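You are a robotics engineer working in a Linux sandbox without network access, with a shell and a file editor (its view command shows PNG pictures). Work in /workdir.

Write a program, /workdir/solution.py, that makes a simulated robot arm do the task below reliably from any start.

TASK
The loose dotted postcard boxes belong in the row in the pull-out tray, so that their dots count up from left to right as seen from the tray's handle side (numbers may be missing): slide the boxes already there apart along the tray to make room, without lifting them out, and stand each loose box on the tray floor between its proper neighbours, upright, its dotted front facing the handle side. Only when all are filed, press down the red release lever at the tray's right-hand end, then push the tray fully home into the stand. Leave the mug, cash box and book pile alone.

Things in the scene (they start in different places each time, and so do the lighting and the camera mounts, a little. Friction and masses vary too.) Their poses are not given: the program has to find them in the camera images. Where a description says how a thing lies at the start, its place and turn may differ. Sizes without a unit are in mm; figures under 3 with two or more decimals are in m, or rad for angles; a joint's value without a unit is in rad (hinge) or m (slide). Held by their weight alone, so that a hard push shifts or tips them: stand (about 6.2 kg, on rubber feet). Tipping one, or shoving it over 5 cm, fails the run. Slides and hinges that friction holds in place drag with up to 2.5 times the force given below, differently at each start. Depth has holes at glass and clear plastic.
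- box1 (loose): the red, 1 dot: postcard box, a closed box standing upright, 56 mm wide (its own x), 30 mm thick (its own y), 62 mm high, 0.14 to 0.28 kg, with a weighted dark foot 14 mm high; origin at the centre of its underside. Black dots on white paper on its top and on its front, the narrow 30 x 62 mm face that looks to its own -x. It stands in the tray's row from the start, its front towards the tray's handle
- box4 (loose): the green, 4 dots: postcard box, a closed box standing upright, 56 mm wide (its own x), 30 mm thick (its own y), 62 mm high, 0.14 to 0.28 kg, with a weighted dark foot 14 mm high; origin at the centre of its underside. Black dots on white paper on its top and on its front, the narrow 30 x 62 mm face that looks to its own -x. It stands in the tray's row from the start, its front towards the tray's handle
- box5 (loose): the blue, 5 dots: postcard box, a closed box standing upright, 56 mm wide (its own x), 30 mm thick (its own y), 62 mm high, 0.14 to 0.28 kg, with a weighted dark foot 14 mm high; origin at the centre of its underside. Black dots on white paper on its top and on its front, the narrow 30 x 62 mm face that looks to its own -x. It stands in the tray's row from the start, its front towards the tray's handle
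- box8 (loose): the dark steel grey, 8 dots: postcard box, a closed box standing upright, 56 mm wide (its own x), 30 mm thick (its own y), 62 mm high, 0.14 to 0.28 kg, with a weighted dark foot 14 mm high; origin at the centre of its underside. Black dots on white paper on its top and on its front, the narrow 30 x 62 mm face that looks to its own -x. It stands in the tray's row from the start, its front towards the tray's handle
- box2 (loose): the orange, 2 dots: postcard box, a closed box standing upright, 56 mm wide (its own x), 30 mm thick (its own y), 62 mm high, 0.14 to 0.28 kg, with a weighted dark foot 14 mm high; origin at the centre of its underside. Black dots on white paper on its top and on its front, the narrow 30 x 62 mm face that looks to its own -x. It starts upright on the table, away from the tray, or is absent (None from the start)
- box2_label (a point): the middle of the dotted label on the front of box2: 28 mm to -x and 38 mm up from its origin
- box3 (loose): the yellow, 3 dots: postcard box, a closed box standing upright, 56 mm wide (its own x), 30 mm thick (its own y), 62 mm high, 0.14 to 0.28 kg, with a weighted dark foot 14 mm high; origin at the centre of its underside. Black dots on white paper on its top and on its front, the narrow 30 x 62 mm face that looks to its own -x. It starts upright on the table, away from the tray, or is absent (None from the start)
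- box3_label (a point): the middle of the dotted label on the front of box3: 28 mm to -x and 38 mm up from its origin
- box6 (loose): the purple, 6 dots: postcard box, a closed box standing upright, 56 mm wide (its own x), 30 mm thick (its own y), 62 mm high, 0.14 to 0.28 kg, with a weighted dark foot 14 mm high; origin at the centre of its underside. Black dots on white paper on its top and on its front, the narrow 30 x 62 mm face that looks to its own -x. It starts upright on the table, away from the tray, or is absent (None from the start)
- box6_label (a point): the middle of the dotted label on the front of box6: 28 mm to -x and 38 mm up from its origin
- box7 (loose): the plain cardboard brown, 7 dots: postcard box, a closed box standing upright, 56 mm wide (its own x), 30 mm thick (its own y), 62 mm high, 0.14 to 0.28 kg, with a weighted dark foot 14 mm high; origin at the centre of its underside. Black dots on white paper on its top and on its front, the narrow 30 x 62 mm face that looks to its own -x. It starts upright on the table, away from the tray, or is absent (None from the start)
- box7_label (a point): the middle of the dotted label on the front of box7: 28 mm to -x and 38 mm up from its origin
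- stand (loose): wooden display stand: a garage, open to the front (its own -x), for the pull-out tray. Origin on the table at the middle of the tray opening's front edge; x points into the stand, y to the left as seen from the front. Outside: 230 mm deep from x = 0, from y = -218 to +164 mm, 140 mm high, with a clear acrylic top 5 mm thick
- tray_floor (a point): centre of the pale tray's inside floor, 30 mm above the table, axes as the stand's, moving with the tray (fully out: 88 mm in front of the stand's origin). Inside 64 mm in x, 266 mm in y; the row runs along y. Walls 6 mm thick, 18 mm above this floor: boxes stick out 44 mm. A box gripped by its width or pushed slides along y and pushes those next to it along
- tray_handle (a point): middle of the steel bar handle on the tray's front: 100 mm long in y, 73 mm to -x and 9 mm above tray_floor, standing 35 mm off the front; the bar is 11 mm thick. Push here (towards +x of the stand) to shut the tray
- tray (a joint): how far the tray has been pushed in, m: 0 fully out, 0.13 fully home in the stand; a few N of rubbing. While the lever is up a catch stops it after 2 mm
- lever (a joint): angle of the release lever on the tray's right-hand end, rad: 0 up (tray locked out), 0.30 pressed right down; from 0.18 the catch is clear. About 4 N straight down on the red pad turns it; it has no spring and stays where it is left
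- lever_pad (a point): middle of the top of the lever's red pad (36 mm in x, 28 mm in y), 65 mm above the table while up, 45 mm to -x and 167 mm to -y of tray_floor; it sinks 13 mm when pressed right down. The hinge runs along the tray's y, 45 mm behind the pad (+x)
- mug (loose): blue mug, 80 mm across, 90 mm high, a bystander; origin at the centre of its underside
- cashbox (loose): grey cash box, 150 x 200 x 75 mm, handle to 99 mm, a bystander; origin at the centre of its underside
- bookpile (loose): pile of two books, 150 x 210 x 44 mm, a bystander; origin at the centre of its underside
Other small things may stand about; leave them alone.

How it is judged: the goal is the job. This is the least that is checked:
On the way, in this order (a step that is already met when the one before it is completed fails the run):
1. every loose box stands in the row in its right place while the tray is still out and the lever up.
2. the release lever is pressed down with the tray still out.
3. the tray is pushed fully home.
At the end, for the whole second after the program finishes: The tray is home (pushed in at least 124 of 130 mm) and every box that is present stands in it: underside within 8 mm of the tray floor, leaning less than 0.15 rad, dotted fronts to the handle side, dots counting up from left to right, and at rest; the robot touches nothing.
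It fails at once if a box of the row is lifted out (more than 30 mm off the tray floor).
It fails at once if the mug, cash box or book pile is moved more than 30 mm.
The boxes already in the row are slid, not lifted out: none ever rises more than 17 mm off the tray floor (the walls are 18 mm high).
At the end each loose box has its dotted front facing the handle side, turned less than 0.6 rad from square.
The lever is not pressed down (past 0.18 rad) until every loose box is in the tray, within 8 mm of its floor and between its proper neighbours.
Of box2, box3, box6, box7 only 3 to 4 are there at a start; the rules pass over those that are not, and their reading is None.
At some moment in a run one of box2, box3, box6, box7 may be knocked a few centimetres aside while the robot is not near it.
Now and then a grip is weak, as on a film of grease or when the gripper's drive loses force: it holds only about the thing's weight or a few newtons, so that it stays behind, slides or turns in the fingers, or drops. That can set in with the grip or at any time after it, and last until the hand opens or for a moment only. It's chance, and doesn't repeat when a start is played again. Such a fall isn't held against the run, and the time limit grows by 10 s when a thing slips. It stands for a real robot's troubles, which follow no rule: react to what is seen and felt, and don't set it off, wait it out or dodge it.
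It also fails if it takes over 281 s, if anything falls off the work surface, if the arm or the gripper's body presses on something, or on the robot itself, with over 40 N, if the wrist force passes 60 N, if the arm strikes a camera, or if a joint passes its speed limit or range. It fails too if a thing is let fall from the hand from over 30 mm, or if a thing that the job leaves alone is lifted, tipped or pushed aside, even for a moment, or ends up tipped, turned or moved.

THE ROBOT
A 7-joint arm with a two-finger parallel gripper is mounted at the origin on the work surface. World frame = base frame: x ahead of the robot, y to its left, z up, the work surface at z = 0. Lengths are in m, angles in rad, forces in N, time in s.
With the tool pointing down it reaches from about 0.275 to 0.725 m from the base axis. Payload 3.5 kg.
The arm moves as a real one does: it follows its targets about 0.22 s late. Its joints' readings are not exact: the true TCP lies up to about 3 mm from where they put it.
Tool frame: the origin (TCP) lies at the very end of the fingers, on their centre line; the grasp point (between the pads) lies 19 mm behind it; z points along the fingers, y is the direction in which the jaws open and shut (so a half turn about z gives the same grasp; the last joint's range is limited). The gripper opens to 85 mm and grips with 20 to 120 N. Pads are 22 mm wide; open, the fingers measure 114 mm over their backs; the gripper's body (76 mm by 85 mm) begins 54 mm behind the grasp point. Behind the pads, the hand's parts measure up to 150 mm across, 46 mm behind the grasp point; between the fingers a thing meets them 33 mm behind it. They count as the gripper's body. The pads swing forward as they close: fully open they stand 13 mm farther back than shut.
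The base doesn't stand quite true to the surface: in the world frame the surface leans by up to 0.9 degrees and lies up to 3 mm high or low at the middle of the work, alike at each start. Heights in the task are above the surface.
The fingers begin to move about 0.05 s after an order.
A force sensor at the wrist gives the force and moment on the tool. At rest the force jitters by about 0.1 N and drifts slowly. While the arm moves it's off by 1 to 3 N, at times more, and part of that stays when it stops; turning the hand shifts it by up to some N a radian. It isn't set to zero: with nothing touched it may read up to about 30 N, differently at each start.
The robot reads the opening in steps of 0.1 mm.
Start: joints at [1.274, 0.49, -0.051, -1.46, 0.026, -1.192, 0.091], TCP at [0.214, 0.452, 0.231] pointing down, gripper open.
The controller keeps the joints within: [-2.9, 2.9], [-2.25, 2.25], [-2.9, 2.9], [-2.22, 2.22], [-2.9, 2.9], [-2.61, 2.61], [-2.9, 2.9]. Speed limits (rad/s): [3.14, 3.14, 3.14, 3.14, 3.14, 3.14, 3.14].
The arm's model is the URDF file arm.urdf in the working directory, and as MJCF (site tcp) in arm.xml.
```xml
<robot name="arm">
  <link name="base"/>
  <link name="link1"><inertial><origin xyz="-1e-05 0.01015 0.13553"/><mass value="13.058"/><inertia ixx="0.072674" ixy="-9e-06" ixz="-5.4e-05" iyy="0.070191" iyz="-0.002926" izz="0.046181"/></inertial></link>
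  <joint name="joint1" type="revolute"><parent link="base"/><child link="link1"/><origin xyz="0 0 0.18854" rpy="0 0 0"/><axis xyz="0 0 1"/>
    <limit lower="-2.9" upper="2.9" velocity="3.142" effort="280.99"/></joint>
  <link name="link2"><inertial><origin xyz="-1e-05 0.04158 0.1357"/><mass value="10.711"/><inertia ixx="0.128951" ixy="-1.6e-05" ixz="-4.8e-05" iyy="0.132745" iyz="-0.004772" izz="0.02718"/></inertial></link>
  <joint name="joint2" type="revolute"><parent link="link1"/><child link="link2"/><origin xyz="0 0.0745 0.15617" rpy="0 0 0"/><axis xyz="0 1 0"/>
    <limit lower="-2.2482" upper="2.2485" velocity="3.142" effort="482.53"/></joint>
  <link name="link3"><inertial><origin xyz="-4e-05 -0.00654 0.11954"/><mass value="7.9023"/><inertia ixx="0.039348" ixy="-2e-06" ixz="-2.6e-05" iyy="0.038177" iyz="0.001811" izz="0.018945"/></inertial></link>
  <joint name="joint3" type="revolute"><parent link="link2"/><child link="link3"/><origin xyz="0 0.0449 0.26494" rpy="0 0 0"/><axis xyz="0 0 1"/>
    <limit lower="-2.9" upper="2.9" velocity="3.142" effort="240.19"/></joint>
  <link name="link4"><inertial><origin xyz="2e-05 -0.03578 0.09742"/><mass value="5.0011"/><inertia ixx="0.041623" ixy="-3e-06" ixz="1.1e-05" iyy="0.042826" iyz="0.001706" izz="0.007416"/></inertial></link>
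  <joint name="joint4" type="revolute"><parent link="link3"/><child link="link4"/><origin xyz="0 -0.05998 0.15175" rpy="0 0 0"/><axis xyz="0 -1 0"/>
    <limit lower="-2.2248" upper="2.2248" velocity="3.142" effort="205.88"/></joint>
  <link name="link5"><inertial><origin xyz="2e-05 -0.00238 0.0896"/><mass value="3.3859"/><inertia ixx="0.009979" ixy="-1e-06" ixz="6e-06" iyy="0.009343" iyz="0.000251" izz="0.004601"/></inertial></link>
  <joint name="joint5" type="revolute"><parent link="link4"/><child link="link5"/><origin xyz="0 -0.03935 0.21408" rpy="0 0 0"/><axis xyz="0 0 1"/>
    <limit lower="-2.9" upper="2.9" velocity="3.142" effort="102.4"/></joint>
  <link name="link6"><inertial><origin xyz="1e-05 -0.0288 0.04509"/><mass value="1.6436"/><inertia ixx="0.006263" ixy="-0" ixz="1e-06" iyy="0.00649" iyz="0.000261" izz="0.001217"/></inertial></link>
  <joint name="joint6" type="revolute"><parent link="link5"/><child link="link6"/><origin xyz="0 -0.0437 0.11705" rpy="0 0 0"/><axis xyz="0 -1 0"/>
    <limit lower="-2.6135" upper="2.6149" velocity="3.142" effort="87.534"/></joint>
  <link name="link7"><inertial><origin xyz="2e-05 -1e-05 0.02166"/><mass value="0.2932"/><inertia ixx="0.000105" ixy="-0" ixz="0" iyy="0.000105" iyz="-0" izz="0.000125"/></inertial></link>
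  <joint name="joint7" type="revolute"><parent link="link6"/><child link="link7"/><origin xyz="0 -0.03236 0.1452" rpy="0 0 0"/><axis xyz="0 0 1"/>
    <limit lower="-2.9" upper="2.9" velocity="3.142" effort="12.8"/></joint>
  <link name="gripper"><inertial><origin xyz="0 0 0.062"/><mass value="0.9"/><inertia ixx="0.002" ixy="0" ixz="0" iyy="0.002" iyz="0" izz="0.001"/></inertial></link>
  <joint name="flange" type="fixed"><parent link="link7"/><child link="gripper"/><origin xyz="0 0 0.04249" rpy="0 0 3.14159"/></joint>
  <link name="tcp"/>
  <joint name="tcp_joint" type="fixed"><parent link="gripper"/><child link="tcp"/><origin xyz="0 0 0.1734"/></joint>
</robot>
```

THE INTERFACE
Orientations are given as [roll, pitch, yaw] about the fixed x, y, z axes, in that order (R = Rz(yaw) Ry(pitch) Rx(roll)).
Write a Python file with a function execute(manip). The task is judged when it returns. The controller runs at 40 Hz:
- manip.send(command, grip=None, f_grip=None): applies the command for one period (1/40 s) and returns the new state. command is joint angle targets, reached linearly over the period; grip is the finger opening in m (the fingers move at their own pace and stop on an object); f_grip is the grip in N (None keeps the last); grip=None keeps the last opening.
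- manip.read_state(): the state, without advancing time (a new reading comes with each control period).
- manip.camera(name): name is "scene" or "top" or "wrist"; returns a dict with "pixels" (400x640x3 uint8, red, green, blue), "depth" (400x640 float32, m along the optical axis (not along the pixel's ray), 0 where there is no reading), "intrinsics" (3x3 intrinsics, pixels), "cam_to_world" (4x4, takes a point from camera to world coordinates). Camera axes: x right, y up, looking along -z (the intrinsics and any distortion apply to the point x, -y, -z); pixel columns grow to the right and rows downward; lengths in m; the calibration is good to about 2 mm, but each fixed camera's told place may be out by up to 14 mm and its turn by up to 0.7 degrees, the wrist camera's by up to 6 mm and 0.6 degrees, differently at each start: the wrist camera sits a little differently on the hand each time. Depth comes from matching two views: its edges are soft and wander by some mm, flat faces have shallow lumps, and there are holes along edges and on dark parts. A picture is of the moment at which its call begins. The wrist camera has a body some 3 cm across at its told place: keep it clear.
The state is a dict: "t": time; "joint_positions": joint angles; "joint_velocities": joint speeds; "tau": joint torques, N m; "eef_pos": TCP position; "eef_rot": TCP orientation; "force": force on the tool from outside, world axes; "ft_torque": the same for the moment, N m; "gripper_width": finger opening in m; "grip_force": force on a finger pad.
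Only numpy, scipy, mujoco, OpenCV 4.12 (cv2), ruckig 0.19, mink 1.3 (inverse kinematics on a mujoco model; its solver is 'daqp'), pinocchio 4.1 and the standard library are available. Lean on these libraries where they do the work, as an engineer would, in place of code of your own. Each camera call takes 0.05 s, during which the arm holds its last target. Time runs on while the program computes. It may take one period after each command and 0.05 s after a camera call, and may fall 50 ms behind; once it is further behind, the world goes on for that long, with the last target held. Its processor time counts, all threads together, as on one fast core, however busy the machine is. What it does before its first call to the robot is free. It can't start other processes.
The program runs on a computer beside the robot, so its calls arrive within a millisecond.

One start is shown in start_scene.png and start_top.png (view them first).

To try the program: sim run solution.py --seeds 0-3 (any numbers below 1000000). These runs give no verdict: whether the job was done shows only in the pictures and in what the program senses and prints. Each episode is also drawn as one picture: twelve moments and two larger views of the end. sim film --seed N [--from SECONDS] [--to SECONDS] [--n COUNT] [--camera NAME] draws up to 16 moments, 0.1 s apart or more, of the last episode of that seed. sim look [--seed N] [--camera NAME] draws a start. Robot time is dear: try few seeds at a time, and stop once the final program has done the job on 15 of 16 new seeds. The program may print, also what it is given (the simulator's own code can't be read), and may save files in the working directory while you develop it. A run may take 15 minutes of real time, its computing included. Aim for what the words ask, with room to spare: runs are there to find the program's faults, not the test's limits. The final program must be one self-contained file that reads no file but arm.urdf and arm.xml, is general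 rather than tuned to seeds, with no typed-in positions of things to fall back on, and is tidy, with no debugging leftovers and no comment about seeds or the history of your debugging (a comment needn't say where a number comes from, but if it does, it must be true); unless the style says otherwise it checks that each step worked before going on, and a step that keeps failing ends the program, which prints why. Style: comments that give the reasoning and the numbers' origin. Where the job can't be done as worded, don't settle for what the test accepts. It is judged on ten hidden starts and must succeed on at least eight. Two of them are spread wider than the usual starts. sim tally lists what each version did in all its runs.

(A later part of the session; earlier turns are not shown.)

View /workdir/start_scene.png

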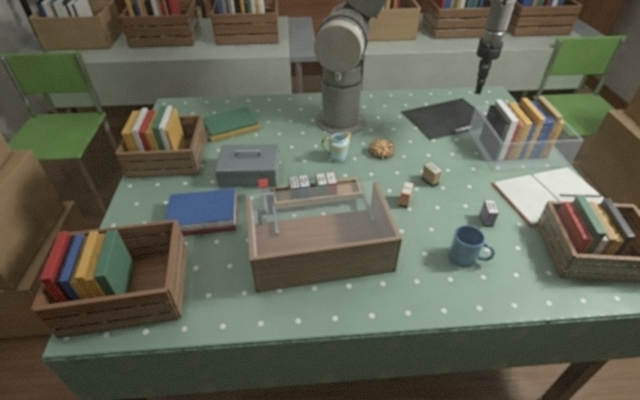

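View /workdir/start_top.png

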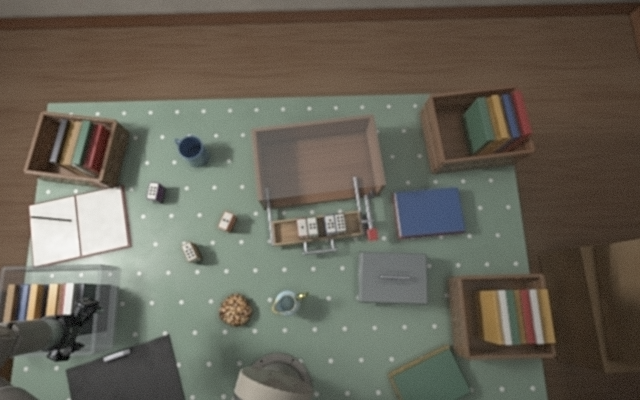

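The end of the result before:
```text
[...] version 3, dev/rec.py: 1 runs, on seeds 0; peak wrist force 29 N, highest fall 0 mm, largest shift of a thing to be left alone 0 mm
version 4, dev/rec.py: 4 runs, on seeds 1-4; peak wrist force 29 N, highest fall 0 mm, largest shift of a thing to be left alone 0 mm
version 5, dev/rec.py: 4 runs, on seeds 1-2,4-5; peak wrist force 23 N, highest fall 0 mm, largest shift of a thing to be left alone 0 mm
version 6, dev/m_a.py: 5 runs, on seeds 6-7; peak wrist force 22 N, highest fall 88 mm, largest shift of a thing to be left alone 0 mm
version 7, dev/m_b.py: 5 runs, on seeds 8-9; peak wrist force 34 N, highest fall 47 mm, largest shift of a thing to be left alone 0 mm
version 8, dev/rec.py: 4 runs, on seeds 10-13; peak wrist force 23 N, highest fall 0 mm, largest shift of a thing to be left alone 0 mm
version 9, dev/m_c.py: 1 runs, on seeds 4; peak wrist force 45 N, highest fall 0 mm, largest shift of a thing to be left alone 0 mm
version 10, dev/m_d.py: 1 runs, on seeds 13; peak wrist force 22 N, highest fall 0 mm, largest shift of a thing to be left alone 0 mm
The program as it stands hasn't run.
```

```bash
cd /workdir && sed -n 620,1100p solution.py
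```

```bash
cd /workdir && sed -n 1100,1360p solution.py
```

```bash
cd /workdir && sed -n 1360,1620p solution.py
```

```text
        world = apply(T, points)
        error = view.depth_error(world)
        there = np.abs(error) < 0.005
        seen = np.where(there, view.sample(view.brightness, world), np.nan)
        if there.sum() < 20:
            likeness = 0.0
        elif np.ptp(bright) > 0:
            likeness = correlation(seen, bright)
        else:    # the plain underside: colourless, and even with a shine no brighter than the table
            plain = np.nanmedian(view.sample(view.greyness, world)) > 0.7
            likeness = 0.6 if plain and np.nanmean(seen) < np.median(view.brightness[::8, ::8]) else -1.0
        # Seeing through where the box should be counts against it; being hidden counts for nothing.
        evidence += (likeness * there.sum() - 2 * np.sum(error > 0.007)) * facing * 0.002 ** 2
    return evidence


def flat_patches(view, region):
    """Frames and sizes of the rectangles round the flat patches, up to a box face's size, in a mask."""
    smooth = cv2.blur(view.points, (5, 5))
    normals = np.cross(cv2.Sobel(smooth, -1, 1, 0, ksize=5), cv2.Sobel(smooth, -1, 0, 1, ksize=5))
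    normals /= norm(normals, axis=-1, keepdims=True) + 1e-12
    flat = region & (norm(cv2.blur(normals, (7, 7)), axis=-1) > 0.985)
    count, parts, stats, _ = cv2.connectedComponentsWithStats(flat.astype(np.uint8), connectivity=4)
    for k in range(1, count):
        if stats[k, cv2.CC_STAT_AREA] < 80:
            continue
        left, top, width, height = stats[k, :4]
        window = np.s_[max(top - 12, 0):top + height + 12, max(left - 12, 0):left + width + 12]
        cloud, core = view.points[window], parts[window] == k
        plane = frame(*fit_plane(cloud[core], view.eye), view.T[:3, 0])
        local = apply(inv(plane), cloud)
        level = cv2.morphologyEx((np.abs(local[..., 2]) < 0.002).astype(np.uint8), cv2.MORPH_OPEN,
                                 np.ones((3, 3), np.uint8))
        grown = cv2.connectedComponents(level)[1]
        whole = (grown == np.median(grown[core]).astype(int)) & (level > 0)
        if whole.sum() >= 80:
            centre, size, angle = cv2.minAreaRect(local[whole][:, :2].astype(np.float32))
            if max(size) < BOX.max() + 0.012:
                yield plane @ shift(*centre) @ turn("z", np.radians(angle)), np.array(size)


def fit_box(T, cloud):
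    """Pose near T that puts the box's faces on the points about it."""
    local = apply(inv(T), cloud)
    local = local[np.abs(block_distance(local, -HALF, HALF)) < 0.005]
    local = local[::len(local) // 500 + 1]

    def misfit(x):
        moved = apply(inv(shift(*x[:3]) @ twist(x[3:])), local)
        return np.r_[block_distance(moved, -HALF, HALF) / 0.001, x / np.repeat([0.001, 0.04], 3)]

    x = least_squares(misfit, np.zeros(6), loss="soft_l1", x_scale=np.repeat([0.001, 0.04], 3), max_nfev=8).x
    return T @ shift(*x[:3]) @ twist(x[3:])


def find_tumbled(view, number, region, possible):
    """A box in any possible pose within a mask: each flat patch is tried as each face it could be."""
    trials = []
    for plane, size in flat_patches(view, region):
        for attitude in Rotation.create_group("O").as_rotvec():
            extent = np.abs(twist(attitude)[:3, :3]) @ BOX
            if (size < extent[:2] + 0.008).all() and (size > 0.5 * extent[:2]).all():
                # A partly hidden face lies against one edge of its patch, not about its middle.
                slack = [(-s / 2, 0, s / 2) if s > 0.008 else (0,) for s in extent[:2] - size]
                for x, y in product(*slack):
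                    T = plane @ shift(x, y, -extent[2] / 2) @ twist(attitude)
                    if possible(T):
                        trials.append((box_evidence(view, number, T), T))
    trials.sort(key=lambda trial: -trial[0])
    fits = [fit_box(T, view.points[region]) for _, T in trials[:4]]
    evidence, T = max(((box_evidence(view, number, T), T) for T in fits), key=lambda f: f[0], default=(0, None))
    # About a third of the smallest face, well matched.
    return Box(number, T, front_known=False) if evidence > 6e-4 else None


def track_load(view, mount, load):
    """Pose in the tool frame of a held box that was last at `load`, or None if it is not seen there.

    Between flat pads it can only slide along them and turn about their normal, and one line of
    depth down the middle of the hand shows all that. Unlike the label, depth has no glare.
    """
    col = int(project(view.K, mount, np.array([0, 0, -0.019]))[0])
    rows = np.arange(110.0, 372.0, 2)
    depth = np.median(view.depth[rows.astype(int), col - 8:col + 9], axis=1)
    eye, rays = mount[:3, 3], view.rays(np.full_like(rows, col), rows) @ view.T[:3, :3] @ mount[:3, :3].T

    def moved(x, z, angle):
        return shift(*load[:3, 3] + (x, 0, z)) @ turn("y", angle) @ shift(*-load[:3, 3]) @ load

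    def tally(T, shifts=np.zeros((1, 3))):
        """For each shift of T, the rays that end on the box and those that pass through it."""
        start = ((eye - T[:3, 3] - shifts) @ T[:3, :3])[:, None]
        way = rays @ T[:3, :3]
        a, b = (-HALF - start) / way, (HALF - start) / way
        enter, leave = np.minimum(a, b).max(-1), np.maximum(a, b).min(-1)
        error = np.where(enter < leave - 0.004, depth - enter, -1.0)    # grazing rays have soft depth
        return np.abs(error) < 0.004, error > 0.004

    def refined(x):
        points = (eye + rays * depth[:, None])[tally(moved(*x))[0][0]]
        # Near an edge, a point may as well be a neighbour's.
        points = points[np.sort(HALF - np.abs(apply(inv(moved(*x)), points)))[:, 1] > 0.004]
        scale = np.array([0.001, 0.001, 0.03])
        return moved(*least_squares(
            lambda v: np.r_[block_distance(apply(inv(moved(*v)), points), -HALF, HALF) / 5e-4, (v - x) / scale],
            x, loss="soft_l1", x_scale=scale, max_nfev=6).x)

    def agrees(T):
        on, through = tally(T)
        return on.sum() > 18 and through.sum() < 4

    T = refined(np.zeros(3))
    if agrees(T):
        return T
    shifts = grid(np.arange(-0.021, 0.022, 0.003), [0.0], np.arange(-0.009, 0.037, 0.003)).reshape(-1, 3)
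    trials = []
    for angle in np.radians(range(-45, 46, 5)):
        on, through = tally(moved(0, 0, angle), shifts)
        merit = on.sum(1) - 2 * through.sum(1) - 300 * norm(shifts, axis=1) - 8 * abs(angle)
        trials.append((merit.max(), *shifts[merit.argmax(), ::2], angle))
    T = refined(np.array(max(trials)[1:]))
    return T if agrees(T) else None


def find_spots(view, table, tray):
    """Places in a top camera picture where a box may be: first white paper at a box's height, then
    lone things of about its size. Each comes with whether it shows paper."""
    local = apply(inv(table), view.points)
    height, radius = local[..., 2], norm(view.points[..., :2], axis=-1)
    away = block_distance(apply(inv(tray), view.points), (-0.085, -0.19, -1), STAND_HIGH) > 0.005
    raised = view.valid & away & (height > 0.016)
    cloth = np.median(view.whiteness[view.valid & (np.abs(height) < 0.008)])
    paper = (raised & (np.abs(height - BOX[2]) < 0.013)
             & (view.whiteness > 1.1 * cloth) & (view.whiteness > 0.7 * view.brightness))
    # Closing fills the dots in; opening takes out the thin bright rims of other things.
    paper = cv2.morphologyEx(paper.astype(np.uint8), cv2.MORPH_CLOSE, np.ones((3, 3), np.uint8))
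    paper = cv2.morphologyEx(paper, cv2.MORPH_OPEN, np.ones((5, 5), np.uint8))
    spots = []
    for mask, smallest, largest in ((paper, 0.0004, 0.01), (raised.astype(np.uint8), 0.001, 0.0065)):
        parts = cv2.connectedComponents(mask)[1]
        for blob in (parts == k for k in np.nonzero(np.bincount(parts.ravel()) > 20)[0][1:]):
            area = blob.sum() * (view.depth[blob].mean() / view.K[0, 0]) ** 2
            if (smallest < area < largest and 0.28 < radius[blob].mean() < 0.8
                    and np.percentile(height[blob], 90) < BOX[2] + 0.015
                    and (mask is paper or not paper[blob].any())):
                spots.append((view.points[blob].mean(0), mask is paper))
    return spots


# ---- The stand and the tray ----
def find_stand(view, table):
    """Rough tray frame from the top camera, to which the stand's acrylic top is a hole in the depth."""
    holes = cv2.morphologyEx((~view.valid).astype(np.uint8), cv2.MORPH_OPEN, np.ones((9, 9), np.uint8))
    lid = table @ shift(z=STAND_HIGH[2] + FLOOR)
    size, middle = (STAND_HIGH - STAND_LOW)[:2], (STAND_HIGH + STAND_LOW)[:2] / 2
    found = []
    for outline in cv2.findContours(holes, cv2.RETR_EXTERNAL, cv2.CHAIN_APPROX_NONE)[0]:
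        flat = view.on_plane(*outline[:, 0].T, lid)[:, :2]
        centre, sides, angle = cv2.minAreaRect(flat.astype(np.float32))
        yaw = np.radians(angle) + (np.pi / 2 if sides[0] > sides[1] else 0)
        misfit = np.abs(np.sort(sides) - size).max() + np.sqrt(abs(np.prod(sides) - cv2.contourArea(
            flat.astype(np.float32)))) / 4
        for T in (table @ shift(*centre, FLOOR) @ turn("z", yaw + k * np.pi) @ shift(*-middle) for k in (0, 1)):
            # The open side is the one with the tray's raised floor in front of it.
            floor = apply(T, grid(np.linspace(-0.02, 0.02, 5), np.linspace(-0.1, 0.1, 21), [0.0])[:, :, 0])
            if misfit < 0.07:
                found.append((np.mean(view.depth_error(floor) < 0.015) - misfit, T))
    if not found:
        raise Failure("the top camera does not show the stand")
    return max(found, key=lambda f: f[0])[1]


def find_lever_pad(view, tray):
    """Middle of the red pad's top, in the tray frame."""
    red, green, blue = np.moveaxis(view.rgb.astype(np.float32), -1, 0)
    rows, cols = np.nonzero((red > 1.3 * green) & (red > 1.3 * blue) & (green < 1.2 * blue) & view.valid)
    cloud = apply(inv(tray), view.points[rows, cols])
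    near = (np.abs(cloud - LEVER_PAD) < (0.045, 0.045, 0.022)).all(1)
    count, parts, stats, _ = cv2.connectedComponentsWithStats(
        cv2.dilate(mask_of(view, rows[near], cols[near]), np.ones((3, 3), np.uint8)))
    if count < 2:
        raise Setback("the lever's red pad is not in view")
    near &= parts[rows, cols] == 1 + np.argmax(stats[1:, cv2.CC_STAT_AREA])
    height = np.median(cloud[near, 2])
    flat = view.on_plane(cols[near], rows[near], tray @ shift(z=height))
    low, high = np.percentile(flat, [1, 99], axis=0)
    # Seen from over the tray, the far edge is the top's own; the near one blends into the pad's side.
    return np.array([(low[0] + high[0]) / 2, low[1] + 0.014, height])


def mask_of(view, rows, cols):
    mask = np.zeros(view.valid.shape, np.uint8)
    mask[rows, cols] = 1
    return mask


def fit_tray(view, guess):
    """Tray frame from a picture taken over its middle: x and yaw from the long walls, y from the red pad."""
    table = view.table()
    rough = inv(table) @ guess
    tray = table @ shift(*rough[:2, 3], FLOOR) @ turn("z", yaw_of(rough))
    height = apply(inv(table), view.points)[..., 2].astype(np.float32)
    along, outward = np.arange(-0.105, 0.106, 0.003), np.arange(0.0, 0.06, 0.00025)
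    for _ in range(2):
        edges = []
        for side in (-1, 1):
            # Walk outwards at wall-top level until the depth has fallen half way to the table.
            walk = apply(tray, grid(side * outward, along, [WALL])[:, :, 0])
            edges.append(side * outward[np.argmax(view.sample(height, walk) < (FLOOR + WALL) / 2, axis=0)])
        good = np.abs(edges[1] - edges[0] - 2 * OUTSIDE[0]) < 0.006    # not at the handle's posts
        if good.sum() < 15:
            raise Setback("the tray's walls are not in view")
        slope, offset = np.polyfit(along[good], (edges[0] + edges[1])[good] / 2, 1)
        tray = tray @ shift(offset) @ turn("z", -np.arctan(slope))
    return tray @ shift(y=find_lever_pad(view, tray)[1] - LEVER_PAD[1])


def find_travel(view, tray):
    """How far the tray is in, from the handle bar: the foremost thing at its height before the tray."""
    cloud = apply(inv(tray), view.points[view.solid()])
    x = cloud[(np.abs(cloud - HANDLE - (TRAVEL / 2, 0, BAR_RADIUS / 2)) < (TRAVEL / 2 + 0.015, 0.035, 0.006)).all(1), 0]
    if len(x) < 60:
        raise Setback("the tray's handle is not in view")
    return np.median(x[x < np.sort(x)[20] + 2.5 * BAR_RADIUS]) - HANDLE[0]


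def calibrate(shots):
    """Correction to the wrist camera's told pose that makes the row and the table agree between pictures."""
    views = [View(shot) for shot in shots]
    labels = [{n: apply(inv(v.T) @ box.T, np.array([0, 0, HALF[2]])) for n, box in find_boxes(v).items()}
              for v in views]
    normals = [v.T[:3, :3].T @ v.table()[:3, 2] for v in views]
    pairs = [(i, j, n) for i, j in combinations(range(len(views)), 2)
             for n in ROW_NUMBERS if n in labels[i] and n in labels[j]]
    if len({pair[:2] for pair in pairs}) < 3 or len(pairs) < 5:
        raise Setback("too few of the row's boxes were read to calibrate the camera")

    def misfit(x):
        cameras = [v.T @ shift(*x[:3]) @ twist(x[3:]) for v in views]
        apart = np.array([apply(cameras[i], labels[i][n]) - apply(cameras[j], labels[j][n]) for i, j, n in pairs])
        ups = np.array([T[:3, :3] @ normal for T, normal in zip(cameras, normals)])
        # Each term is scaled by its expected error; the last keeps what the views cannot tell as told.
        return np.r_[apart.ravel() / 5e-4, (ups - ups.mean(0)).ravel() / 1e-3, x / np.repeat([0.004, 0.007], 3)]

    fit = least_squares(misfit, np.zeros(6), x_scale=0.005)
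    if np.sqrt(np.mean(fit.fun ** 2)) > 3:
        raise Setback("the calibration pictures disagree")
    return shift(*fit.x[:3]) @ twist(fit.x[3:])


# ======================================================================================
# The job
# ======================================================================================
class Job:
    def __init__(self, manip):
        self.manip = manip
        self.arm = Arm(manip)
        self.boxes = {}              # what is known of each box, by number
        self.held = None             # number of the box in the hand
        self.load = None             # its pose in the tool frame
        self.width = None            # the size it is gripped across
        self.row_fresh = False       # whether the row has been seen since the hand was last in it
        self.surveys = 0
        self.correction = np.eye(4)
        self.table = self.tray = self.mount = self.K = self.view = None
        self.scenery = np.empty((0, 3))
        self.top_to_world = np.eye(4)

    def say(self, text):
        print(f"[{self.arm.state['t']:5.1f} s] {text}")

    def run(self):
        self.insist("survey the scene", self.survey)
        self.complete_row()
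        self.say(f"all filed: {[box.number for box in self.row()]}")
        self.insist("press the lever", self.press_lever)
        self.complete_row()    # only a last look, unless something has been knocked meanwhile
        self.insist("push the tray home", self.push_tray)

    def complete_row(self):
        """Look at the row and do the next thing it needs, until every box is seen in its place."""
        setbacks = dict.fromkeys(self.boxes, 0)
        for _ in range(50):
            if not self.row_fresh:
                self.insist("look at the row", self.look_at_row)
            number, action = self.next_action(setbacks)
            if number is None:
                return
            if not self.attempt(action, number):
                setbacks[number] += 1
                if setbacks[number] > TRIES:
                    raise Failure(f"box {number} gave trouble {setbacks[number]} times")
        raise Failure("the row does not come right")

    def next_action(self, setbacks):
        """The box that needs attention first, and what it needs."""
        filed = [box.number for box in self.row()]
        waiting = [number for number in self.boxes if number not in filed]
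        if not waiting:
            return None, None

        def need(number):
            """(urgency, action): what is astray in the tray may hide or hinder the rest, so it comes first."""
            box = self.boxes[number]
            if not box.seen or (self.in_tray(box) and not box.front_known):
                return 1, self.locate
            if number in ROW_NUMBERS:
                return 2, self.right_in_row
            if self.over_tray(box):
                return 0, self.stand_on_table
            return 3, None if self.on_table(box) else self.stand_on_table

        number = min(waiting, key=lambda n: need(n)[0])
        if need(number)[0] == 3:
            # A box that gives trouble lets the others go ahead, and a gap that is wide enough is
            # filled before its room is taken for the other gap.
            number = min(waiting, key=lambda n: (setbacks[n] // 3, self.slide_needed(n) is not None, n))
        return number, need(number)[1] or (self.make_room if self.slide_needed(number) else self.file)

    def attempt(self, action, *args):
        """Do a step. After a setback, free the hand and return False."""
        try:
            action(*args)
            return True
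        except Setback as setback:
            self.say(f"setback: {setback}")
        for _ in range(TRIES):
            try:
                self.free_hand()
                return False
            except Setback as setback:
                self.say(f"setback while freeing the hand: {setback}")
        raise Failure("the hand cannot be freed")

    def insist(self, what, action):
        if not any(self.attempt(action) for _ in range(TRIES)):
            raise Failure(f"could not {what}")

    # ---- What is known ----
    def local(self, box):
        return inv(self.tray) @ box.T

    def stands(self, box):
        return lean_of(self.local(box)) < 0.08

    def on_table(self, box):
        """Upright on the table or on something as flat and low as a notebook."""
        return self.stands(box) and self.local(box)[2, 3] < HALF[2] - FLOOR + 0.018

    def over_tray(self, box):
        return (np.abs(self.local(box)[:2, 3]) < OUTSIDE + 0.01).all()

    def in_tray(self, box):
        return self.stands(box) and (np.abs(self.local(box)[:3, 3] - (0, 0, HALF[2])) < (0.02, INSIDE[1], 0.005)).all()

    def row(self):
        """The boxes that are properly filed, from left to right."""
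        row = []
        for number in ROW_NUMBERS + LOOSE_NUMBERS:
            box = self.boxes.get(number)
            if box and box.seen and self.in_tray(box) and box.front_known and abs(yaw_of(self.local(box))) < 0.35:
                y = self.local(box)[1, 3]
                if all((self.local(other)[1, 3] > y) == (other.number < number) for other in row):
                    row.append(box)
        return sorted(row, key=lambda box: box.number)

    def gap(self, number):
        """For the gap where a box belongs: the boxes to its left and right, its edges, and who goes in it."""
        row = self.row()
        left, right = [b for b in row if b.number < number], [b for b in row if b.number > number]
        high, low = (T[1, 3] + side * np.abs(T[1, :3]) @ HALF
                     for T, side in ((self.local(left[-1]), -1), (self.local(right[0]), 1)))
        return left, right, high, low, sorted(n for n in self.boxes if left[-1].number < n < right[0].number)

    def slide_needed(self, number):
        """(box to slide, how far in y) to widen the gap for a box, or None if it will do."""
        left, right, high, low, comers = self.gap(number)
        short = len(comers) * (BOX[1] + ROOM) + ROOM - (high - low)
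        # Each side can close up to its end wall, less 2 mm so that nothing is squeezed.
        sides = [(len(left), left[-1], 1, INSIDE[1] - len(left) * BOX[1] - 0.002 - high),
                 (len(right), right[0], -1, INSIDE[1] - len(right) * BOX[1] - 0.002 + low)]
        enough = [side for side in sides if side[3] > short]
        _, box, direction, spare = min(enough, key=lambda s: s[0]) if enough else max(sides, key=lambda s: s[3])
        if (high - low - len(comers) * BOX[1]) / (len(comers) + 1) > ROOM - 0.002 or spare < 0.004:
            return None
        return box, direction * min(spare, short + 0.004)

    def slot(self, number):
        """Pose for a box in its gap, the spare room shared evenly."""
        _, _, high, low, comers = self.gap(number)
        room = (high - low - len(comers) * BOX[1]) / (len(comers) + 1)
        return self.tray @ shift(0, high - room - HALF[1] - comers.index(number) * (BOX[1] + room), HALF[2])

    def fixtures(self):
        """Points of the stand, which depth cannot see through its acrylic, and of the tray's walls."""
        stand = grid(*(np.linspace(a, b, n) for a, b, n in zip(STAND_LOW, STAND_HIGH, (30, 77, 15)))).reshape(-1, 3)
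        stand = stand[(stand[:, 2] == STAND_HIGH[2]) | np.isin(stand[:, 1], (STAND_LOW[1], STAND_HIGH[1]))]
        walls = grid(*(np.linspace(-a, a, n) for a, n in zip(OUTSIDE, (20, 70))), [WALL]).reshape(-1, 3)
        return apply(self.tray, np.r_[stand, walls[(np.abs(walls[:, :2]) > INSIDE).any(1)]])

    def obstacles(self, without=None):
        """Everything known to stand on the table, good to about 10 mm."""
        return np.concatenate([self.scenery, self.fixtures()]
                              + [box_points(box) for n, box in self.boxes.items() if n != without])

    def beyond_hand(self, view):
        """Mask of the picture's points that are neither the table nor the hand."""
        near = view.depth < 0.2
        local = apply(self.mount @ inv(view.T), view.points[near])
        blocks = hand_blocks(self.arm.state["gripper_width"])
        near[near] = np.min([block_distance(local, *block) for block in blocks], axis=0) < 0.012
        return view.solid() & ~near & (apply(inv(self.table), view.points)[..., 2] > 0.005)

    def surroundings(self, box):
        """What the last wrist picture shows round a box, good to about 2 mm, with the other boxes and the stand."""
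        cloud = np.r_[thin(self.view.points[self.beyond_hand(self.view)], 0.003), self.fixtures()]
        cloud = cloud[block_distance(apply(inv(box.T), cloud), -HALF, HALF) > 0.005]
        cloud = np.concatenate([cloud] + [box_points(b) for n, b in self.boxes.items() if n != box.number and b.seen])
        return cloud[norm(cloud - box.T[:3, 3], axis=1) < 0.35]

    # ---- Looking ----
    def picture(self):
        self.view = View(self.manip.camera("wrist"), self.correction)
        return self.view

    def look(self):
        """Take a wrist picture, note the boxes read in it and return their numbers."""
        found = find_boxes(self.picture())
        for number, box in found.items():
            if lean_of(self.local(box)) < 0.05:    # the table tells the vertical better than a small label
                box.T = frame(box.T[:3, 3], self.table[:3, 2], box.T[:3, 0])
            old = self.boxes.get(number)
            front = None
            if number in ROW_NUMBERS:
                front = self.tray[:3, 0]
            elif old and old.front_known and norm(old.T[:3, 3] - box.T[:3, 3]) < (0.008 if old.seen else 0.02):
                front = old.T[:3, 0]
            elif old and old.front_known and self.in_tray(old) and self.in_tray(box):
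                front = old.T[:3, 0]               # pushed along by its neighbours, but not turned round
            if front is not None and (number in ROW_NUMBERS or not box.front_known):
                agreement = front @ box.T[:3, 0]
                box.T, box.front_known = box.T @ turn("z", np.pi * (agreement < 0)), abs(agreement) > 0.7
            if not box.front_known:
                settle_front(self.view, box)
            self.boxes[number] = box
        return set(found)

    def look_from(self, place, offset=None):
        """Look at a place, from over it or with the camera this far to its side. Returns the numbers read."""
        arm, obstacles, options = self.arm, self.obstacles(), []
        for yaw, height in product(np.radians(range(0, 360, 15)), (0.33, 0.39)):
            # The camera looks back towards the fingers, so "over" a place is a little beyond it.
            aside = 0.045 * np.array([np.cos(yaw), np.sin(yaw)]) if offset is None else offset
            T = shift(*(place[:2] + aside), height) @ down(yaw) @ shift(*-self.mount[:3, 3])
            col, row, _ = project(self.K, T @ self.mount, place)
            # The part of the picture above the fingers, less a margin.
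            off_centre = max(abs(col - 320) / 230, abs(row - 145) / 90)
            if off_centre < 1:
                effort = norm(T[:3, 3] - arm.T[:3, 3]) + 0.15 * abs(heading(T) - heading(arm.T))
                options.append((effort + 2 * height + 0.3 * off_centre, T))
        for _, T in sorted(options, key=lambda option: option[0]):
            if hand_clearance(T, OPEN, obstacles) > 0.025 and arm.reaches(T) and self.route(T):
                self.travel(T)
                return self.look()
        return set()

    def survey(self):
        """Find the stand, calibrate the wrist camera over the row, and find the loose boxes."""
        arm = self.arm
        self.park()
        top = View(self.manip.camera("top"))
        self.table = table = top.table(tolerance=0.008)
        self.tray = rough = find_stand(top, table)
        shot = self.manip.camera("wrist")
        self.K, told = np.array(shot["intrinsics"]), inv(arm.measured()) @ shot["cam_to_world"]
        self.mount, self.boxes = told, {}

        # Half a turn about the tool's axis shows where the camera sits; the view between, its turn.
        # Each try is from a little higher, so that glare falls elsewhere.
        shots, higher = [], shift(z=0.02 * (self.surveys % 3))
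        self.surveys += 1
```

```text
        self.surveys += 1
        for T in (rough @ shift(z=0.19) @ down(np.pi / 2), self.row_viewpoint(),
                  rough @ shift(z=0.19) @ down(-np.pi / 2)):
            arm.move(arm.within_reach(higher @ T))
            shots.append(self.manip.camera("wrist"))
        self.correction = calibrate(shots)
        self.mount = told @ self.correction
        view = View(shots[1], self.correction)
        xs = [self.local(box)[0, 3] for n, box in find_boxes(view).items() if n in ROW_NUMBERS]
        self.table, self.tray = view.table(), fit_tray(view, rough @ shift(np.median(xs)))

        # The tray, seen by both cameras, takes out most of the top camera's error.
        self.top_to_world = self.tray @ inv(rough)
        height = cv2.medianBlur(apply(inv(table), top.points)[..., 2].astype(np.float32), 5)
        radius = norm(top.points[..., :2], axis=-1)
        # Lower is depth noise; higher, or nearer the base, is the arm.
        cloud = top.points[top.solid() & (height > 0.009) & (height < 0.21) & (radius > 0.15) & (radius < 1.0)]
        cloud = cloud[block_distance(apply(inv(rough), cloud), (*-OUTSIDE, -1), (*OUTSIDE, 1)) > 0.005]
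        self.scenery = thin(apply(self.top_to_world, cloud), 0.006)
        self.look()
        # A second picture shows what the arm hid or shaded in the first.
        spots = find_spots(top, table, rough)
        spots += [spot for spot in find_spots(View(self.manip.camera("top")), table, rough)
                  if all(norm((spot[0] - other[0])[:2]) > 0.03 for other in spots)]
        self.find_loose(spots)
        for box in self.boxes.values():
            self.scenery = self.scenery[block_distance(apply(inv(box.T), self.scenery), -HALF, HALF) > 0.02]
        for number in ROW_NUMBERS:
            self.boxes.setdefault(number, Box(number, self.tray @ shift(z=HALF[2]), True, seen=False))
        self.row_fresh = True

    def find_loose(self, spots):
        """Visit the top camera's spots until four loose boxes are known or no spot is left."""
        # The first look is aslant, to show narrow faces too; the second has any glare elsewhere.
        for aslant, (place, shows_paper) in product((True, False), spots):
            place = apply(self.top_to_world, place)
            known = any(norm((box.T[:3, 3] - place)[:2]) < 0.025 for box in self.boxes.values())
            if len(self.boxes.keys() - ROW_NUMBERS) < len(LOOSE_NUMBERS) and not known and (shows_paper or not aslant):
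                self.look_from(place, -0.16 * place[:2] / norm(place[:2]) if aslant else None)
        loose = sorted(self.boxes.keys() - ROW_NUMBERS)
        if len(loose) < 3:
            raise Setback(f"found only the loose boxes {loose}")
        self.say(f"loose boxes: {loose}")

    def row_viewpoint(self, forward=0.0):
        """The camera over the tray's middle, with the row across the picture."""
        return self.arm.within_reach(self.tray @ shift(forward, 0, 0.31) @ down(0) @ shift(*-self.mount[:3, 3]))

    def look_at_row(self):
        """Note where the tray and the boxes in it now are."""
        expected = [n for n, box in self.boxes.items() if self.over_tray(box)]
        for number in expected:
            self.boxes[number].seen = False
        self.travel(self.row_viewpoint())
        self.look()
        try:
            self.tray = fit_tray(self.view, self.tray)    # it has 2 mm of play against its catch
        except Setback as setback:
            self.say(f"keeping the tray's last pose: {setback}")
        if not all(self.boxes[number].seen for number in expected):
            self.travel(self.row_viewpoint(0.07))         # glare moves with the camera
            self.look()
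        self.row_fresh = True

    def locate(self, number):
        """Find a box again, standing or not; of a standing one, find the front too."""
        if not self.boxes[number].seen and not self.search(number, self.boxes[number].T[:3, 3], 3):
            self.park()
            top = View(self.manip.camera("top"))
            spots = find_spots(top, top.table(tolerance=0.008), inv(self.top_to_world) @ self.tray)
            places = [apply(self.top_to_world, place) for place, _ in spots]
            known = np.concatenate([self.scenery] + [box_points(b) for b in self.boxes.values() if b.seen])
            places = [p for p in places if norm(known[:, :2] - p[:2], axis=1).min() > 0.015]
            if not any(self.search(number, place, 2) for place in places + [self.tray[:3, 3]]):
                raise Setback(f"box {number} is not to be found")
        for distance, end in product((0.16, 0.13), (-1, 1)):
            box = self.boxes[number]
            if box.front_known or not self.stands(box):
                return
            inward = box.T[:2, 0] * -np.sign(box.T[:2, 0] @ box.T[:2, 3])
            self.look_from(box.T[:3, 3], -end * distance * inward)
        if not self.boxes[number].front_known:
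            self.stand_on_table(number)    # both its ends are hidden where it is

    def search(self, number, place, looks):
        """Look round a place for a box's top label, or failing that for its shape."""
        across = np.array([-place[1], place[0]]) / norm(place[:2])
        for offset in (None, 0.1 * across, -0.1 * across)[:looks]:
            before = self.view
            if number in self.look_from(place, offset):
                return True
            box = self.see_tumbled(number, place) if self.view is not before else None
            if box and self.stands(box):    # then it has a label to read, from the next side if not from this
                place = box.T[:3, 3]
            elif box:
                self.say(f"box {number} found by its shape, leaning {np.degrees(lean_of(box.T)):.0f} degrees")
                self.boxes[number] = box
                return True
        return False

    def see_tumbled(self, number, place):
        """Fit the box to what the last picture shows near a place and nothing else accounts for."""
        view = self.view
        region = self.beyond_hand(view) & (norm(view.points[..., :2] - place[:2], axis=-1) < 0.2)
        solids = [(box.T, -HALF, HALF) for n, box in self.boxes.items() if n != number and box.seen]
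        solids += [(self.tray, (*-OUTSIDE, -FLOOR), (*OUTSIDE, 0.0)), (self.tray, STAND_LOW, STAND_HIGH)]
        for T, low, high in solids:
            region[region] = block_distance(apply(inv(T), view.points[region]), low, high) > 0.004
        solids.append((self.table, (-2, -2, -1), (2, 2, 0.0)))

        def possible(T):
            points = apply(T, grid(*np.outer(HALF - 0.006, (-1, 0, 1))).reshape(-1, 3))
            return all(block_distance(apply(inv(F), points), low, high).min() > 0 for F, low, high in solids)

        return find_tumbled(view, number, region, possible)

    # ---- Moving about ----
    def park(self):
        """Go to the start pose, where the arm hides little from the top camera."""
        home = self.arm.fk(self.arm.home)
        if norm(self.arm.T[:3, 3] - home[:3, 3]) > 0.02:
            self.travel(home)

    def route(self, goal):
        """Poses to go through to one in the open: straight if that is clear, else over the top. Or None."""
        arm, obstacles = self.arm, self.obstacles(self.held)
        opening = arm.state["gripper_width"]
        here, there = (hand_clearance(T, opening, obstacles, self.load) for T in (arm.T, goal))
        if there < 0:
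            return None
        margin = min(0.012, here - 0.002, there - 0.002)
        for height in (0.0, goal[2, 3], 0.19, 0.24):
            route = [arm.within_reach(shift(z=height - T[2, 3]) @ T) for T in (arm.T, goal) if T[2, 3] < height - 0.005]
            route.append(goal)
            knots = [T for a, b in zip([arm.T] + route, route) for T in straight(a, b)[1]]
            if (all(hand_clearance(T, opening, obstacles, self.load) > margin for T in knots)
                    and arm.follow(knots, arm.q) is not None):
                return route
        return None

    def travel(self, goal, speed=FAST, watch=None):
        route = self.route(goal)
        if route is None:
            raise Setback("there is no clear way for the hand")
        for T in route:
            self.arm.move(T, speed, watch=watch, settle=T is goal)

    def back_off(self):
        """Open the fingers enough to let go, and draw the hand back and up."""
        arm = self.arm
        if self.held:
            arm.jaws(min(OPEN, self.width + 0.014))
        if self.held or arm.T[2, 3] < 0.13:
            self.held = self.load = None
            arm.move(arm.within_reach(arm.T @ shift(z=-0.045)), 2 * NEAR, bump=25, settle=False)
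        if arm.T[2, 3] < 0.13:
            arm.move(arm.within_reach(shift(z=0.14 - arm.T[2, 3]) @ arm.T), bump=25, settle=False)
        arm.opening = OPEN

    def free_hand(self):
        """After a setback: set down whatever is still held, and get clear."""
        arm = self.arm
        arm.held_width = None
        arm.halt()
        if self.held:
            arm.jaws(0.0)    # fingers that have lost the box run shut
            self.row_fresh &= norm(arm.T[:2, 3] - self.tray[:2, 3]) > 0.25
            self.boxes[self.held].T = arm.T @ self.load
        if self.held and arm.state["gripper_width"] > 0.01:
            height = self.load_height()
            if self.held in LOOSE_NUMBERS and height > (0.025 if self.row_fresh else 0.008):
                arm.held_width = arm.state["gripper_width"]
                arm.move(arm.within_reach(shift(z=max(0.0, 0.14 - arm.T[2, 3])) @ arm.T), NEAR, bump=25)
                self.set_down_at(self.free_place(self.held, self.load))
            elif height > 0.003:
                arm.move(shift(z=-height) @ arm.T, SLOW, touch=5)
        self.back_off()

    # ---- Handling a box ----
    def fit_opening(self, grasp, box, cloud, least=0.0025):
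        """Choose the widest opening that leaves 8 mm all round, else the clearest. False if none is clear."""
        span = np.abs(grasp.T[:3, 1] @ box.T[:3, :3]) @ BOX
        openings = np.minimum(span + np.array([0.029, 0.02, 0.012]), OPEN)
        clearance, grasp.opening = max((min(hand_clearance(grasp.T, o, cloud), 0.008), o) for o in openings)
        return clearance > least and grasp.opening > span + 0.008

    @staticmethod
    def top_grasp(pose, side):
        """Across the width of a box at this pose, from above, the camera towards its +y or -y."""
        hand = shift(z=HALF[2] - GRIP_DEPTH) @ down(side * np.pi / 2)
        return Grasp(pose @ hand, inv(hand), BOX[0])

    def hover_over(self, number, side):
        """Look again from just above a standing box, which must be where it was."""
        before = self.boxes[number]
        obstacles = self.obstacles(number)
        before.seen = False
        for aside in (0.0, -0.05, 0.04):    # glare moves with the camera
            hovers = (self.arm.within_reach(self.top_grasp(before.T, side).T @ shift(aside, 0, -HOVER - higher))
                      for higher in (0.0, 0.025, 0.06, 0.1))
            hover = next((T for T in hovers if T[2, 3] > 0.12 and hand_clearance(T, OPEN, obstacles) > 0.01), None)
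            if hover is None:
                continue
            self.travel(hover)
            if number in self.look():
                break
        else:
            raise Setback(f"box {number} is not where it was")
        box = self.boxes[number]
        if not box.front_known or norm(box.T[:3, 3] - before.T[:3, 3]) > 0.015 or box.T[:3, 0] @ before.T[:3, 0] < 0.9:
            raise Setback(f"box {number} has moved")
        return box

    def close_on(self, box, grasp):
        """Bring the fingers down round a box and grip it."""
        arm = self.arm
        arm.opening = grasp.opening
        arm.move(arm.within_reach(grasp.T @ shift(z=-0.045)), 2 * NEAR)
        box.seen = False
        self.row_fresh &= self.on_table(box)
        arm.move(grasp.T, NEAR, bump=8)
        try:
            arm.grip(grasp.width)
        except Setback:
            arm.jaws(grasp.opening)    # the box still rests where it was found
            raise
        self.held, self.load, self.width = box.number, grasp.load, grasp.width

    def see_load(self):
        """Measure how the box sits in the hand. False if it is not seen there."""
        load = track_load(self.picture(), self.mount, self.load)
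        if load is not None:
            self.load = load
        return load is not None

    def check_hold(self, sag=0.008, tilt=0.1):
        """The box must still be about where a grasp from above took it."""
        if not self.see_load():
            raise Setback(f"box {self.held} is not seen in the hand")
        top = apply(self.load, np.array([0, 0, HALF[2]]))
        if top[2] > sag - GRIP_DEPTH or abs(top[0]) > 0.008 or self.load[2, 2] > -np.cos(tilt):
            raise Setback(f"box {self.held} has shifted in the fingers")

    def load_height(self):
        """How far the held box is seen to be above the tray's floor or, outside the tray, the table."""
        self.see_load()
        T = inv(self.tray) @ self.arm.T @ self.load
        return T[2, 3] - np.abs(T[2, :3]) @ HALF + (0.0 if (np.abs(T[:2, 3]) < INSIDE).all() else FLOOR)

    def lower_onto(self, place):
        """Lower the held box to a pose on a surface, slowing down until the surface is felt."""
        arm, goal, rest = self.arm, place @ inv(self.load), self.arm.force()
        for height, speed, touch in ((0.026, NEAR, 7), (0.003, SLOW, 6), (-0.004, CREEP, 4)):
            if arm.move(shift(*height * self.table[:3, 2]) @ goal, speed, touch=touch, rest=rest,
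                        give=self.tray[:3, :2].T, settle=speed == CREEP):
                break

    def file(self, number):
        """Take a box from the table and stand it in its gap."""
        arm = self.arm
        if not self.boxes[number].front_known:
```

```text
        if not self.boxes[number].front_known:
            self.locate(number)
            return
        box, slot = self.boxes[number], self.slot(number)
        obstacles, sides = self.obstacles(number), []
        for side in (-1, 1):
            here, there = self.top_grasp(box.T, side).T, self.top_grasp(slot, side).T
            if arm.reaches(here) and arm.reaches(here @ shift(z=-0.045)) and arm.reaches(there):
                cramped = min(hand_clearance(T, BOX[0], obstacles) for T in (here, there)) < 0.0
                sides.append((10 * cramped + abs(heading(here) - heading(arm.T)) + abs(heading(there) - heading(here)), side))
        if not sides:
            self.stand_on_table(number)
            return
        side = min(sides)[1]
        box = self.hover_over(number, side)
        grasp = self.top_grasp(box.T, side)
        if not self.fit_opening(grasp, box, self.surroundings(box)):
            self.say(f"no room for the fingers at box {number}")
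            self.stand_on_table(number)
            return
        self.close_on(box, grasp)
        arm.move(grasp.T @ shift(z=-0.012), NEAR)
        arm.check_grip()
        self.check_hold()
        above = slot @ shift(z=HOVER)
        arm.move(arm.within_reach(shift(z=above[2, 3] - box.T[2, 3]) @ grasp.T), CARRY, settle=False)
        self.travel(above @ inv(self.load), CARRY, watch=lambda: self.check_hold(sag=0.012, tilt=0.2))
        self.row_fresh = False
        self.check_hold(sag=0.025, tilt=0.2)    # this near, the slot is the safest place for a slipping box
        arm.move(above @ inv(self.load), NEAR, settle=False)
        self.lower_onto(slot)
        if self.load_height() > 0.006:
            raise Setback(f"box {number} did not get down to the tray's floor")
        box.T = slot
        self.back_off()
        self.say(f"box {number} set in the row")

    def make_room(self, number):
        """Grip a neighbour of a box's gap and slide it along the floor, pushing on those beyond it."""
        box, distance = self.slide_needed(number)
        y = self.local(box)[1, 3] + distance
        side = -1 if y > 0 else 1    # the camera over the tray, not over what stands beside it
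        box = self.hover_over(box.number, side)
        self.close_on(box, self.top_grasp(box.T, side))
        # The pads swing forward as they close and press the box down; a millimetre takes that off.
        self.arm.move(self.arm.T @ shift(z=-0.001), SLOW, settle=False)
        goal = self.tray @ shift(0, y, HALF[2] + 0.001)
        # Five boxes drag with up to about 14 N; more than that is the end wall.
        self.arm.move(self.top_grasp(goal, side).T, 0.05, bump=32, touch=22,
                      give=(self.tray[:3, 0], self.tray[:3, 2]), watch=self.check_hold)
        box.T = goal
        self.back_off()
        self.say(f"box {box.number} slid {1000 * distance:+.0f} mm")

    # ---- Mending mishaps ----
    @staticmethod
    def release_tilt(load):
        """(quarter turns still to make, tool tilt) for setting down a box held like this as near upright as can be."""
        upright = np.arctan2(load[0, 2], -load[2, 2])
        for quarters in (0, 1, -1, 2):
            # Beyond these tilts the camera or the wrist meets the table. A box let go on its edge,
            # leaning under 0.35 rad, rocks onto its base: even without its weighted foot it would up to 0.45.
            wanted = wrap(upright - quarters * np.pi / 2)
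            tilt = np.clip(wanted, -0.85, 1.25)
            if abs(tilt - wanted) < 0.35:
                return abs(quarters), tilt

    def any_grasps(self, box):
        """Free grasps of a box in any attitude, those that set it upright with the least tilting first."""
        up, centre, options = self.table[:3, 2], box.T[:3, 3], []
        for axis, sign, tilt, levelling in product((0, 1), (1, -1), np.radians(range(-45, 46, 15)), (0, 0.5, 1)):
            jaw = sign * box.T[:3, axis]
            slope = np.arcsin(np.clip(jaw @ up, -1, 1))
            # The jaws may be more level than the box is: closing squares it.
            if abs(slope) < 0.8 and (levelling == 0 or 0.08 < levelling * abs(slope) < 0.4):
                square = frame(centre, jaw, -up) @ turn("y", np.pi / 2) @ turn("z", np.pi / 2)
                hand = square @ turn("x", levelling * slope) @ turn("y", tilt)
                load = inv(square @ turn("y", tilt)) @ box.T
                quarters, release = self.release_tilt(load)
                cost = 3 * quarters + max(abs(tilt), abs(release)) + 2 * levelling * abs(slope) + 0.1 * axis
                options.append((cost + 0.05 * abs(heading(hand) - heading(self.arm.T)), hand, load, BOX[axis]))
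        cloud = self.surroundings(box)
        options.sort(key=lambda option: option[0])
        # Depth is how far behind the TCP the box's rearmost corner lies; the palm is at 52 mm.
        # The last resort is a grip with the very tips, or with no room to spare.
        passes = ((0.04, 0.032, 0.024, 0.017), 0.0025), ((0.017, 0.009), 0.0)
        for (depths, least), (_, hand, load, width) in product(passes, options):
            if not (self.arm.reaches(hand) and self.arm.reaches(hand @ shift(z=-0.05))):
                continue
            sideways, _, behind = np.abs(load[:3, :3]) @ HALF - (PAD_HALF, 0, 0)
            for aside, depth in product((0, sideways, -sideways), depths):
                offset = shift(aside, 0, depth - behind)
                grasp = Grasp(hand @ offset, inv(offset) @ load, width)
                pad = apply(inv(grasp.load), np.array([0, 0, -min(0.016, 0.8 * depth)]))
                if (block_distance(pad, -HALF, HALF) < 0 and hand_lowest(inv(self.table) @ grasp.T, width) > 0.004
                        and self.fit_opening(grasp, box, cloud, least)):
                    yield grasp
                    break

    def free_place(self, number, load):
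        """Box pose on open table, in easy reach, at which a box held like this can be set down; or None."""
        obstacles = self.obstacles(number)
        flat = thin(obstacles * (1, 1, 0), 0.012)[:, :2]
        polar = grid(np.arange(0.42, 0.63, 0.03), np.arange(-0.9, 0.9, 0.06)).reshape(-1, 2)
        places = polar[:, :1] * np.c_[np.cos(polar[:, 1]), np.sin(polar[:, 1])]
        room = KDTree(flat).query(places)[0]
        cost = norm(places - self.boxes[number].T[:2, 3], axis=1) - 8 * np.minimum(room, 0.1)
        rest = down(0) @ turn("y", self.release_tilt(load)[1]) @ load
        rest[:3, 3] = 0, 0, np.abs(rest[2, :3]) @ HALF
        if hand_lowest(rest @ inv(load), self.arm.state["gripper_width"] if self.held else BOX[1]) < 0.002:
            return None
        for k in [k for k in np.argsort(cost) if room[k] > 0.055][:25]:
            # The hand tilts farthest when it does so across the arm's direction.
            yaws = polar[k, 1] + np.add.outer((0, 0.4, -0.4), (np.pi / 2, -np.pi / 2))
            for yaw in np.concatenate([sorted(pair, key=lambda y: abs(y - heading(self.arm.T))) for pair in yaws]):
                place = self.table @ shift(*places[k]) @ turn("z", yaw) @ rest
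                T = place @ inv(load)
                if (hand_clearance(T, OPEN, obstacles) > 0.015
                        and all(self.arm.reaches(t) for t in (T, shift(z=0.11) @ T, T @ shift(z=-0.045)))):
                    return place
        return None

    def upright_over(self, T):
        """A pose over T with the hand straight down. The hand travels so: tilted, it reaches only some ways."""
        return self.arm.within_reach(shift(*T[:2, 3], max(T[2, 3], 0.16)) @ down(heading(T)))

    def set_down_at(self, place):
        """Carry the held box to a free place and lower it there."""
        if place is None:
            raise Setback("there is no free place to set the box down")
        above = shift(z=0.11) @ place @ inv(self.load)
        if self.arm.T[2, 2] > -0.99:
            self.arm.move(self.upright_over(self.arm.T), CARRY, settle=False)
        self.travel(self.upright_over(above), CARRY)
        self.arm.move(above, CARRY)
        self.see_load()
        self.lower_onto(place)
        self.boxes[self.held].T = place

    def approach(self, box, grasp):
        self.travel(self.upright_over(shift(z=0.1) @ grasp.T))
        self.arm.move(self.arm.within_reach(shift(z=0.04) @ grasp.T @ shift(z=-0.045)), CARRY, settle=False)
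        self.close_on(box, grasp)

    def close_look(self, number):
        """The box from a fresh picture, which also shows what is round it."""
        if not self.search(number, self.boxes[number].T[:3, 3], 3):
            self.boxes[number].seen = False
            raise Setback(f"box {number} is not where it was")
        return self.boxes[number]

    def stand_on_table(self, number):
        """Pick up a box that is tumbled, misplaced or hemmed in, and set it on open table, upright if one
        grasp can do that."""
        box = self.close_look(number)
        for grasp in self.any_grasps(box):
            if (place := self.free_place(number, grasp.load)) is not None:
                break
        else:
            raise Setback(f"there is no way to take hold of box {number}")
        self.approach(box, grasp)
        self.arm.move(self.arm.within_reach(shift(z=0.07) @ grasp.T), NEAR, bump=20, give=np.eye(3)[:2])
        self.set_down_at(place)
        self.back_off()
        self.say(f"box {number} set down on open table")

    def right_in_row(self, number):
        """Turn a leaning or skewed box of the row square again, keeping its foot on the tray's floor."""
        box = self.close_look(number)
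        box.T = box.T @ turn("z", np.pi * (self.local(box)[0, 0] < 0))
        start, obstacles = self.local(box), self.obstacles(number)
        goal = self.tray @ shift(0, start[1, 3] - start[1, 2] * HALF[1], HALF[2])
        for grasp in self.any_grasps(box):
            end = goal @ inv(grasp.load)
            if grasp.width == BOX[0] and hand_clearance(end, OPEN, obstacles) > 0.003 and self.arm.reaches(end):
                break
        else:
            raise Setback(f"there is no way to take hold of box {number}")
        self.approach(box, grasp)
        for T in straight(grasp.T, end)[1]:
            now = inv(self.tray) @ T @ self.load
            lift = np.abs(now[2, :3]) @ HALF - now[2, 3]
            self.arm.move(shift(z=lift) @ T, SLOW, bump=25, give=np.eye(3))
        self.back_off()

    # ---- Shutting the tray ----
    def press_lever(self):
        """Press the pad with shut fingers, their narrow side along the lever, until it meets its stop."""
        arm = self.arm
        # A little forward of the middle: as the pad tilts, the tips bear on their edge nearer the hinge.
        tip = self.tray @ shift(*LEVER_PAD) @ shift(-0.004) @ down(np.pi / 2)
        arm.opening = 0.0
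        self.travel(tip @ shift(z=-0.07))
        arm.move(tip @ shift(z=-0.008), NEAR, bump=8)
        # It turns with at most 2.5 x 4 N.
        arm.move(tip @ shift(z=LEVER_SINK + 0.008), 0.01, touch=16, bump=30, give=[self.tray[:3, 0]])
        self.back_off()
        self.row_fresh = False
        self.travel(self.row_viewpoint())
        sink = LEVER_PAD[2] - find_lever_pad(self.picture(), self.tray)[2]
        if sink < 0.8 * LEVER_SINK:    # the catch is clear from 0.6 of the way
            raise Setback(f"the lever's pad has sunk only {1000 * sink:.0f} mm")
        self.say(f"lever down by {1000 * sink:.1f} mm")

    def pusher(self, travel, aside, lean):
        """The shut fingers' side on the handle bar. The hand starts at `lean` and leans back as the tray
        goes in, which keeps its body about 30 mm from the stand's top edge."""
        tilt = np.interp(travel, (0, TRAVEL), (lean, 0.26))
        return (self.tray @ shift(*HANDLE) @ shift(travel, aside) @ down(0) @ turn("y", tilt)
                @ shift(-PAD_HALF - BAR_RADIUS, 0, 0.013))

    def see_travel(self):
        self.travel(self.row_viewpoint(0.03))
        return find_travel(self.picture(), self.tray)

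    def push_tray(self):
        """Push the handle until the tray is felt to stop, then see that it is home."""
        arm, forward = self.arm, self.tray[:3, 0]
        travel = self.see_travel()
        cloud = np.r_[thin(self.view.points[self.beyond_hand(self.view)], 0.003), self.scenery]
        cloud = cloud[apply(inv(self.tray), cloud)[:, 0] < HANDLE[0] - 0.02]

        def merit(stance):
            T = self.pusher(travel - 0.007, *stance)
            return arm.reaches(T), min(0.012, hand_clearance(T, 0.0, cloud))

        stance = max(product((0, 0.015, -0.015, 0.03, -0.03), (0.0, -0.12)), key=merit)
        start = self.pusher(travel - 0.007, *stance)
        arm.opening = 0.0
        self.travel(shift(z=0.12) @ start)
        arm.move(shift(z=0.03) @ start, CARRY)
        arm.move(start, NEAR, bump=8)
        # Well over the tray's few N of rubbing, and well under what shifts a 6 kg stand on rubber.
        rest = arm.force()
        for goal, speed in ((travel + 0.006, 0.012), (TRAVEL - 0.008, 0.04), (TRAVEL + 0.008, CREEP)):
            if arm.move(self.pusher(goal, *stance), speed, touch=18, bump=35, rest=rest, give=[self.tray[:3, 2]],
                        settle=speed == CREEP):
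                break
        arm.move(shift(*-0.012 * forward) @ arm.T, NEAR, bump=35)
        self.back_off()
        travel = self.see_travel()
        if travel < TRAVEL - 0.004:
            if travel < 0.01:    # the catch must still be holding it
                self.press_lever()
            raise Setback(f"the tray is only {1000 * travel:.0f} mm in")
        self.say(f"tray home: {1000 * travel:.1f} mm in")


def execute(manip):
    job = Job(manip)
    try:
        job.run()
    except Failure as failure:
        job.say(f"stopped: {failure}")
```

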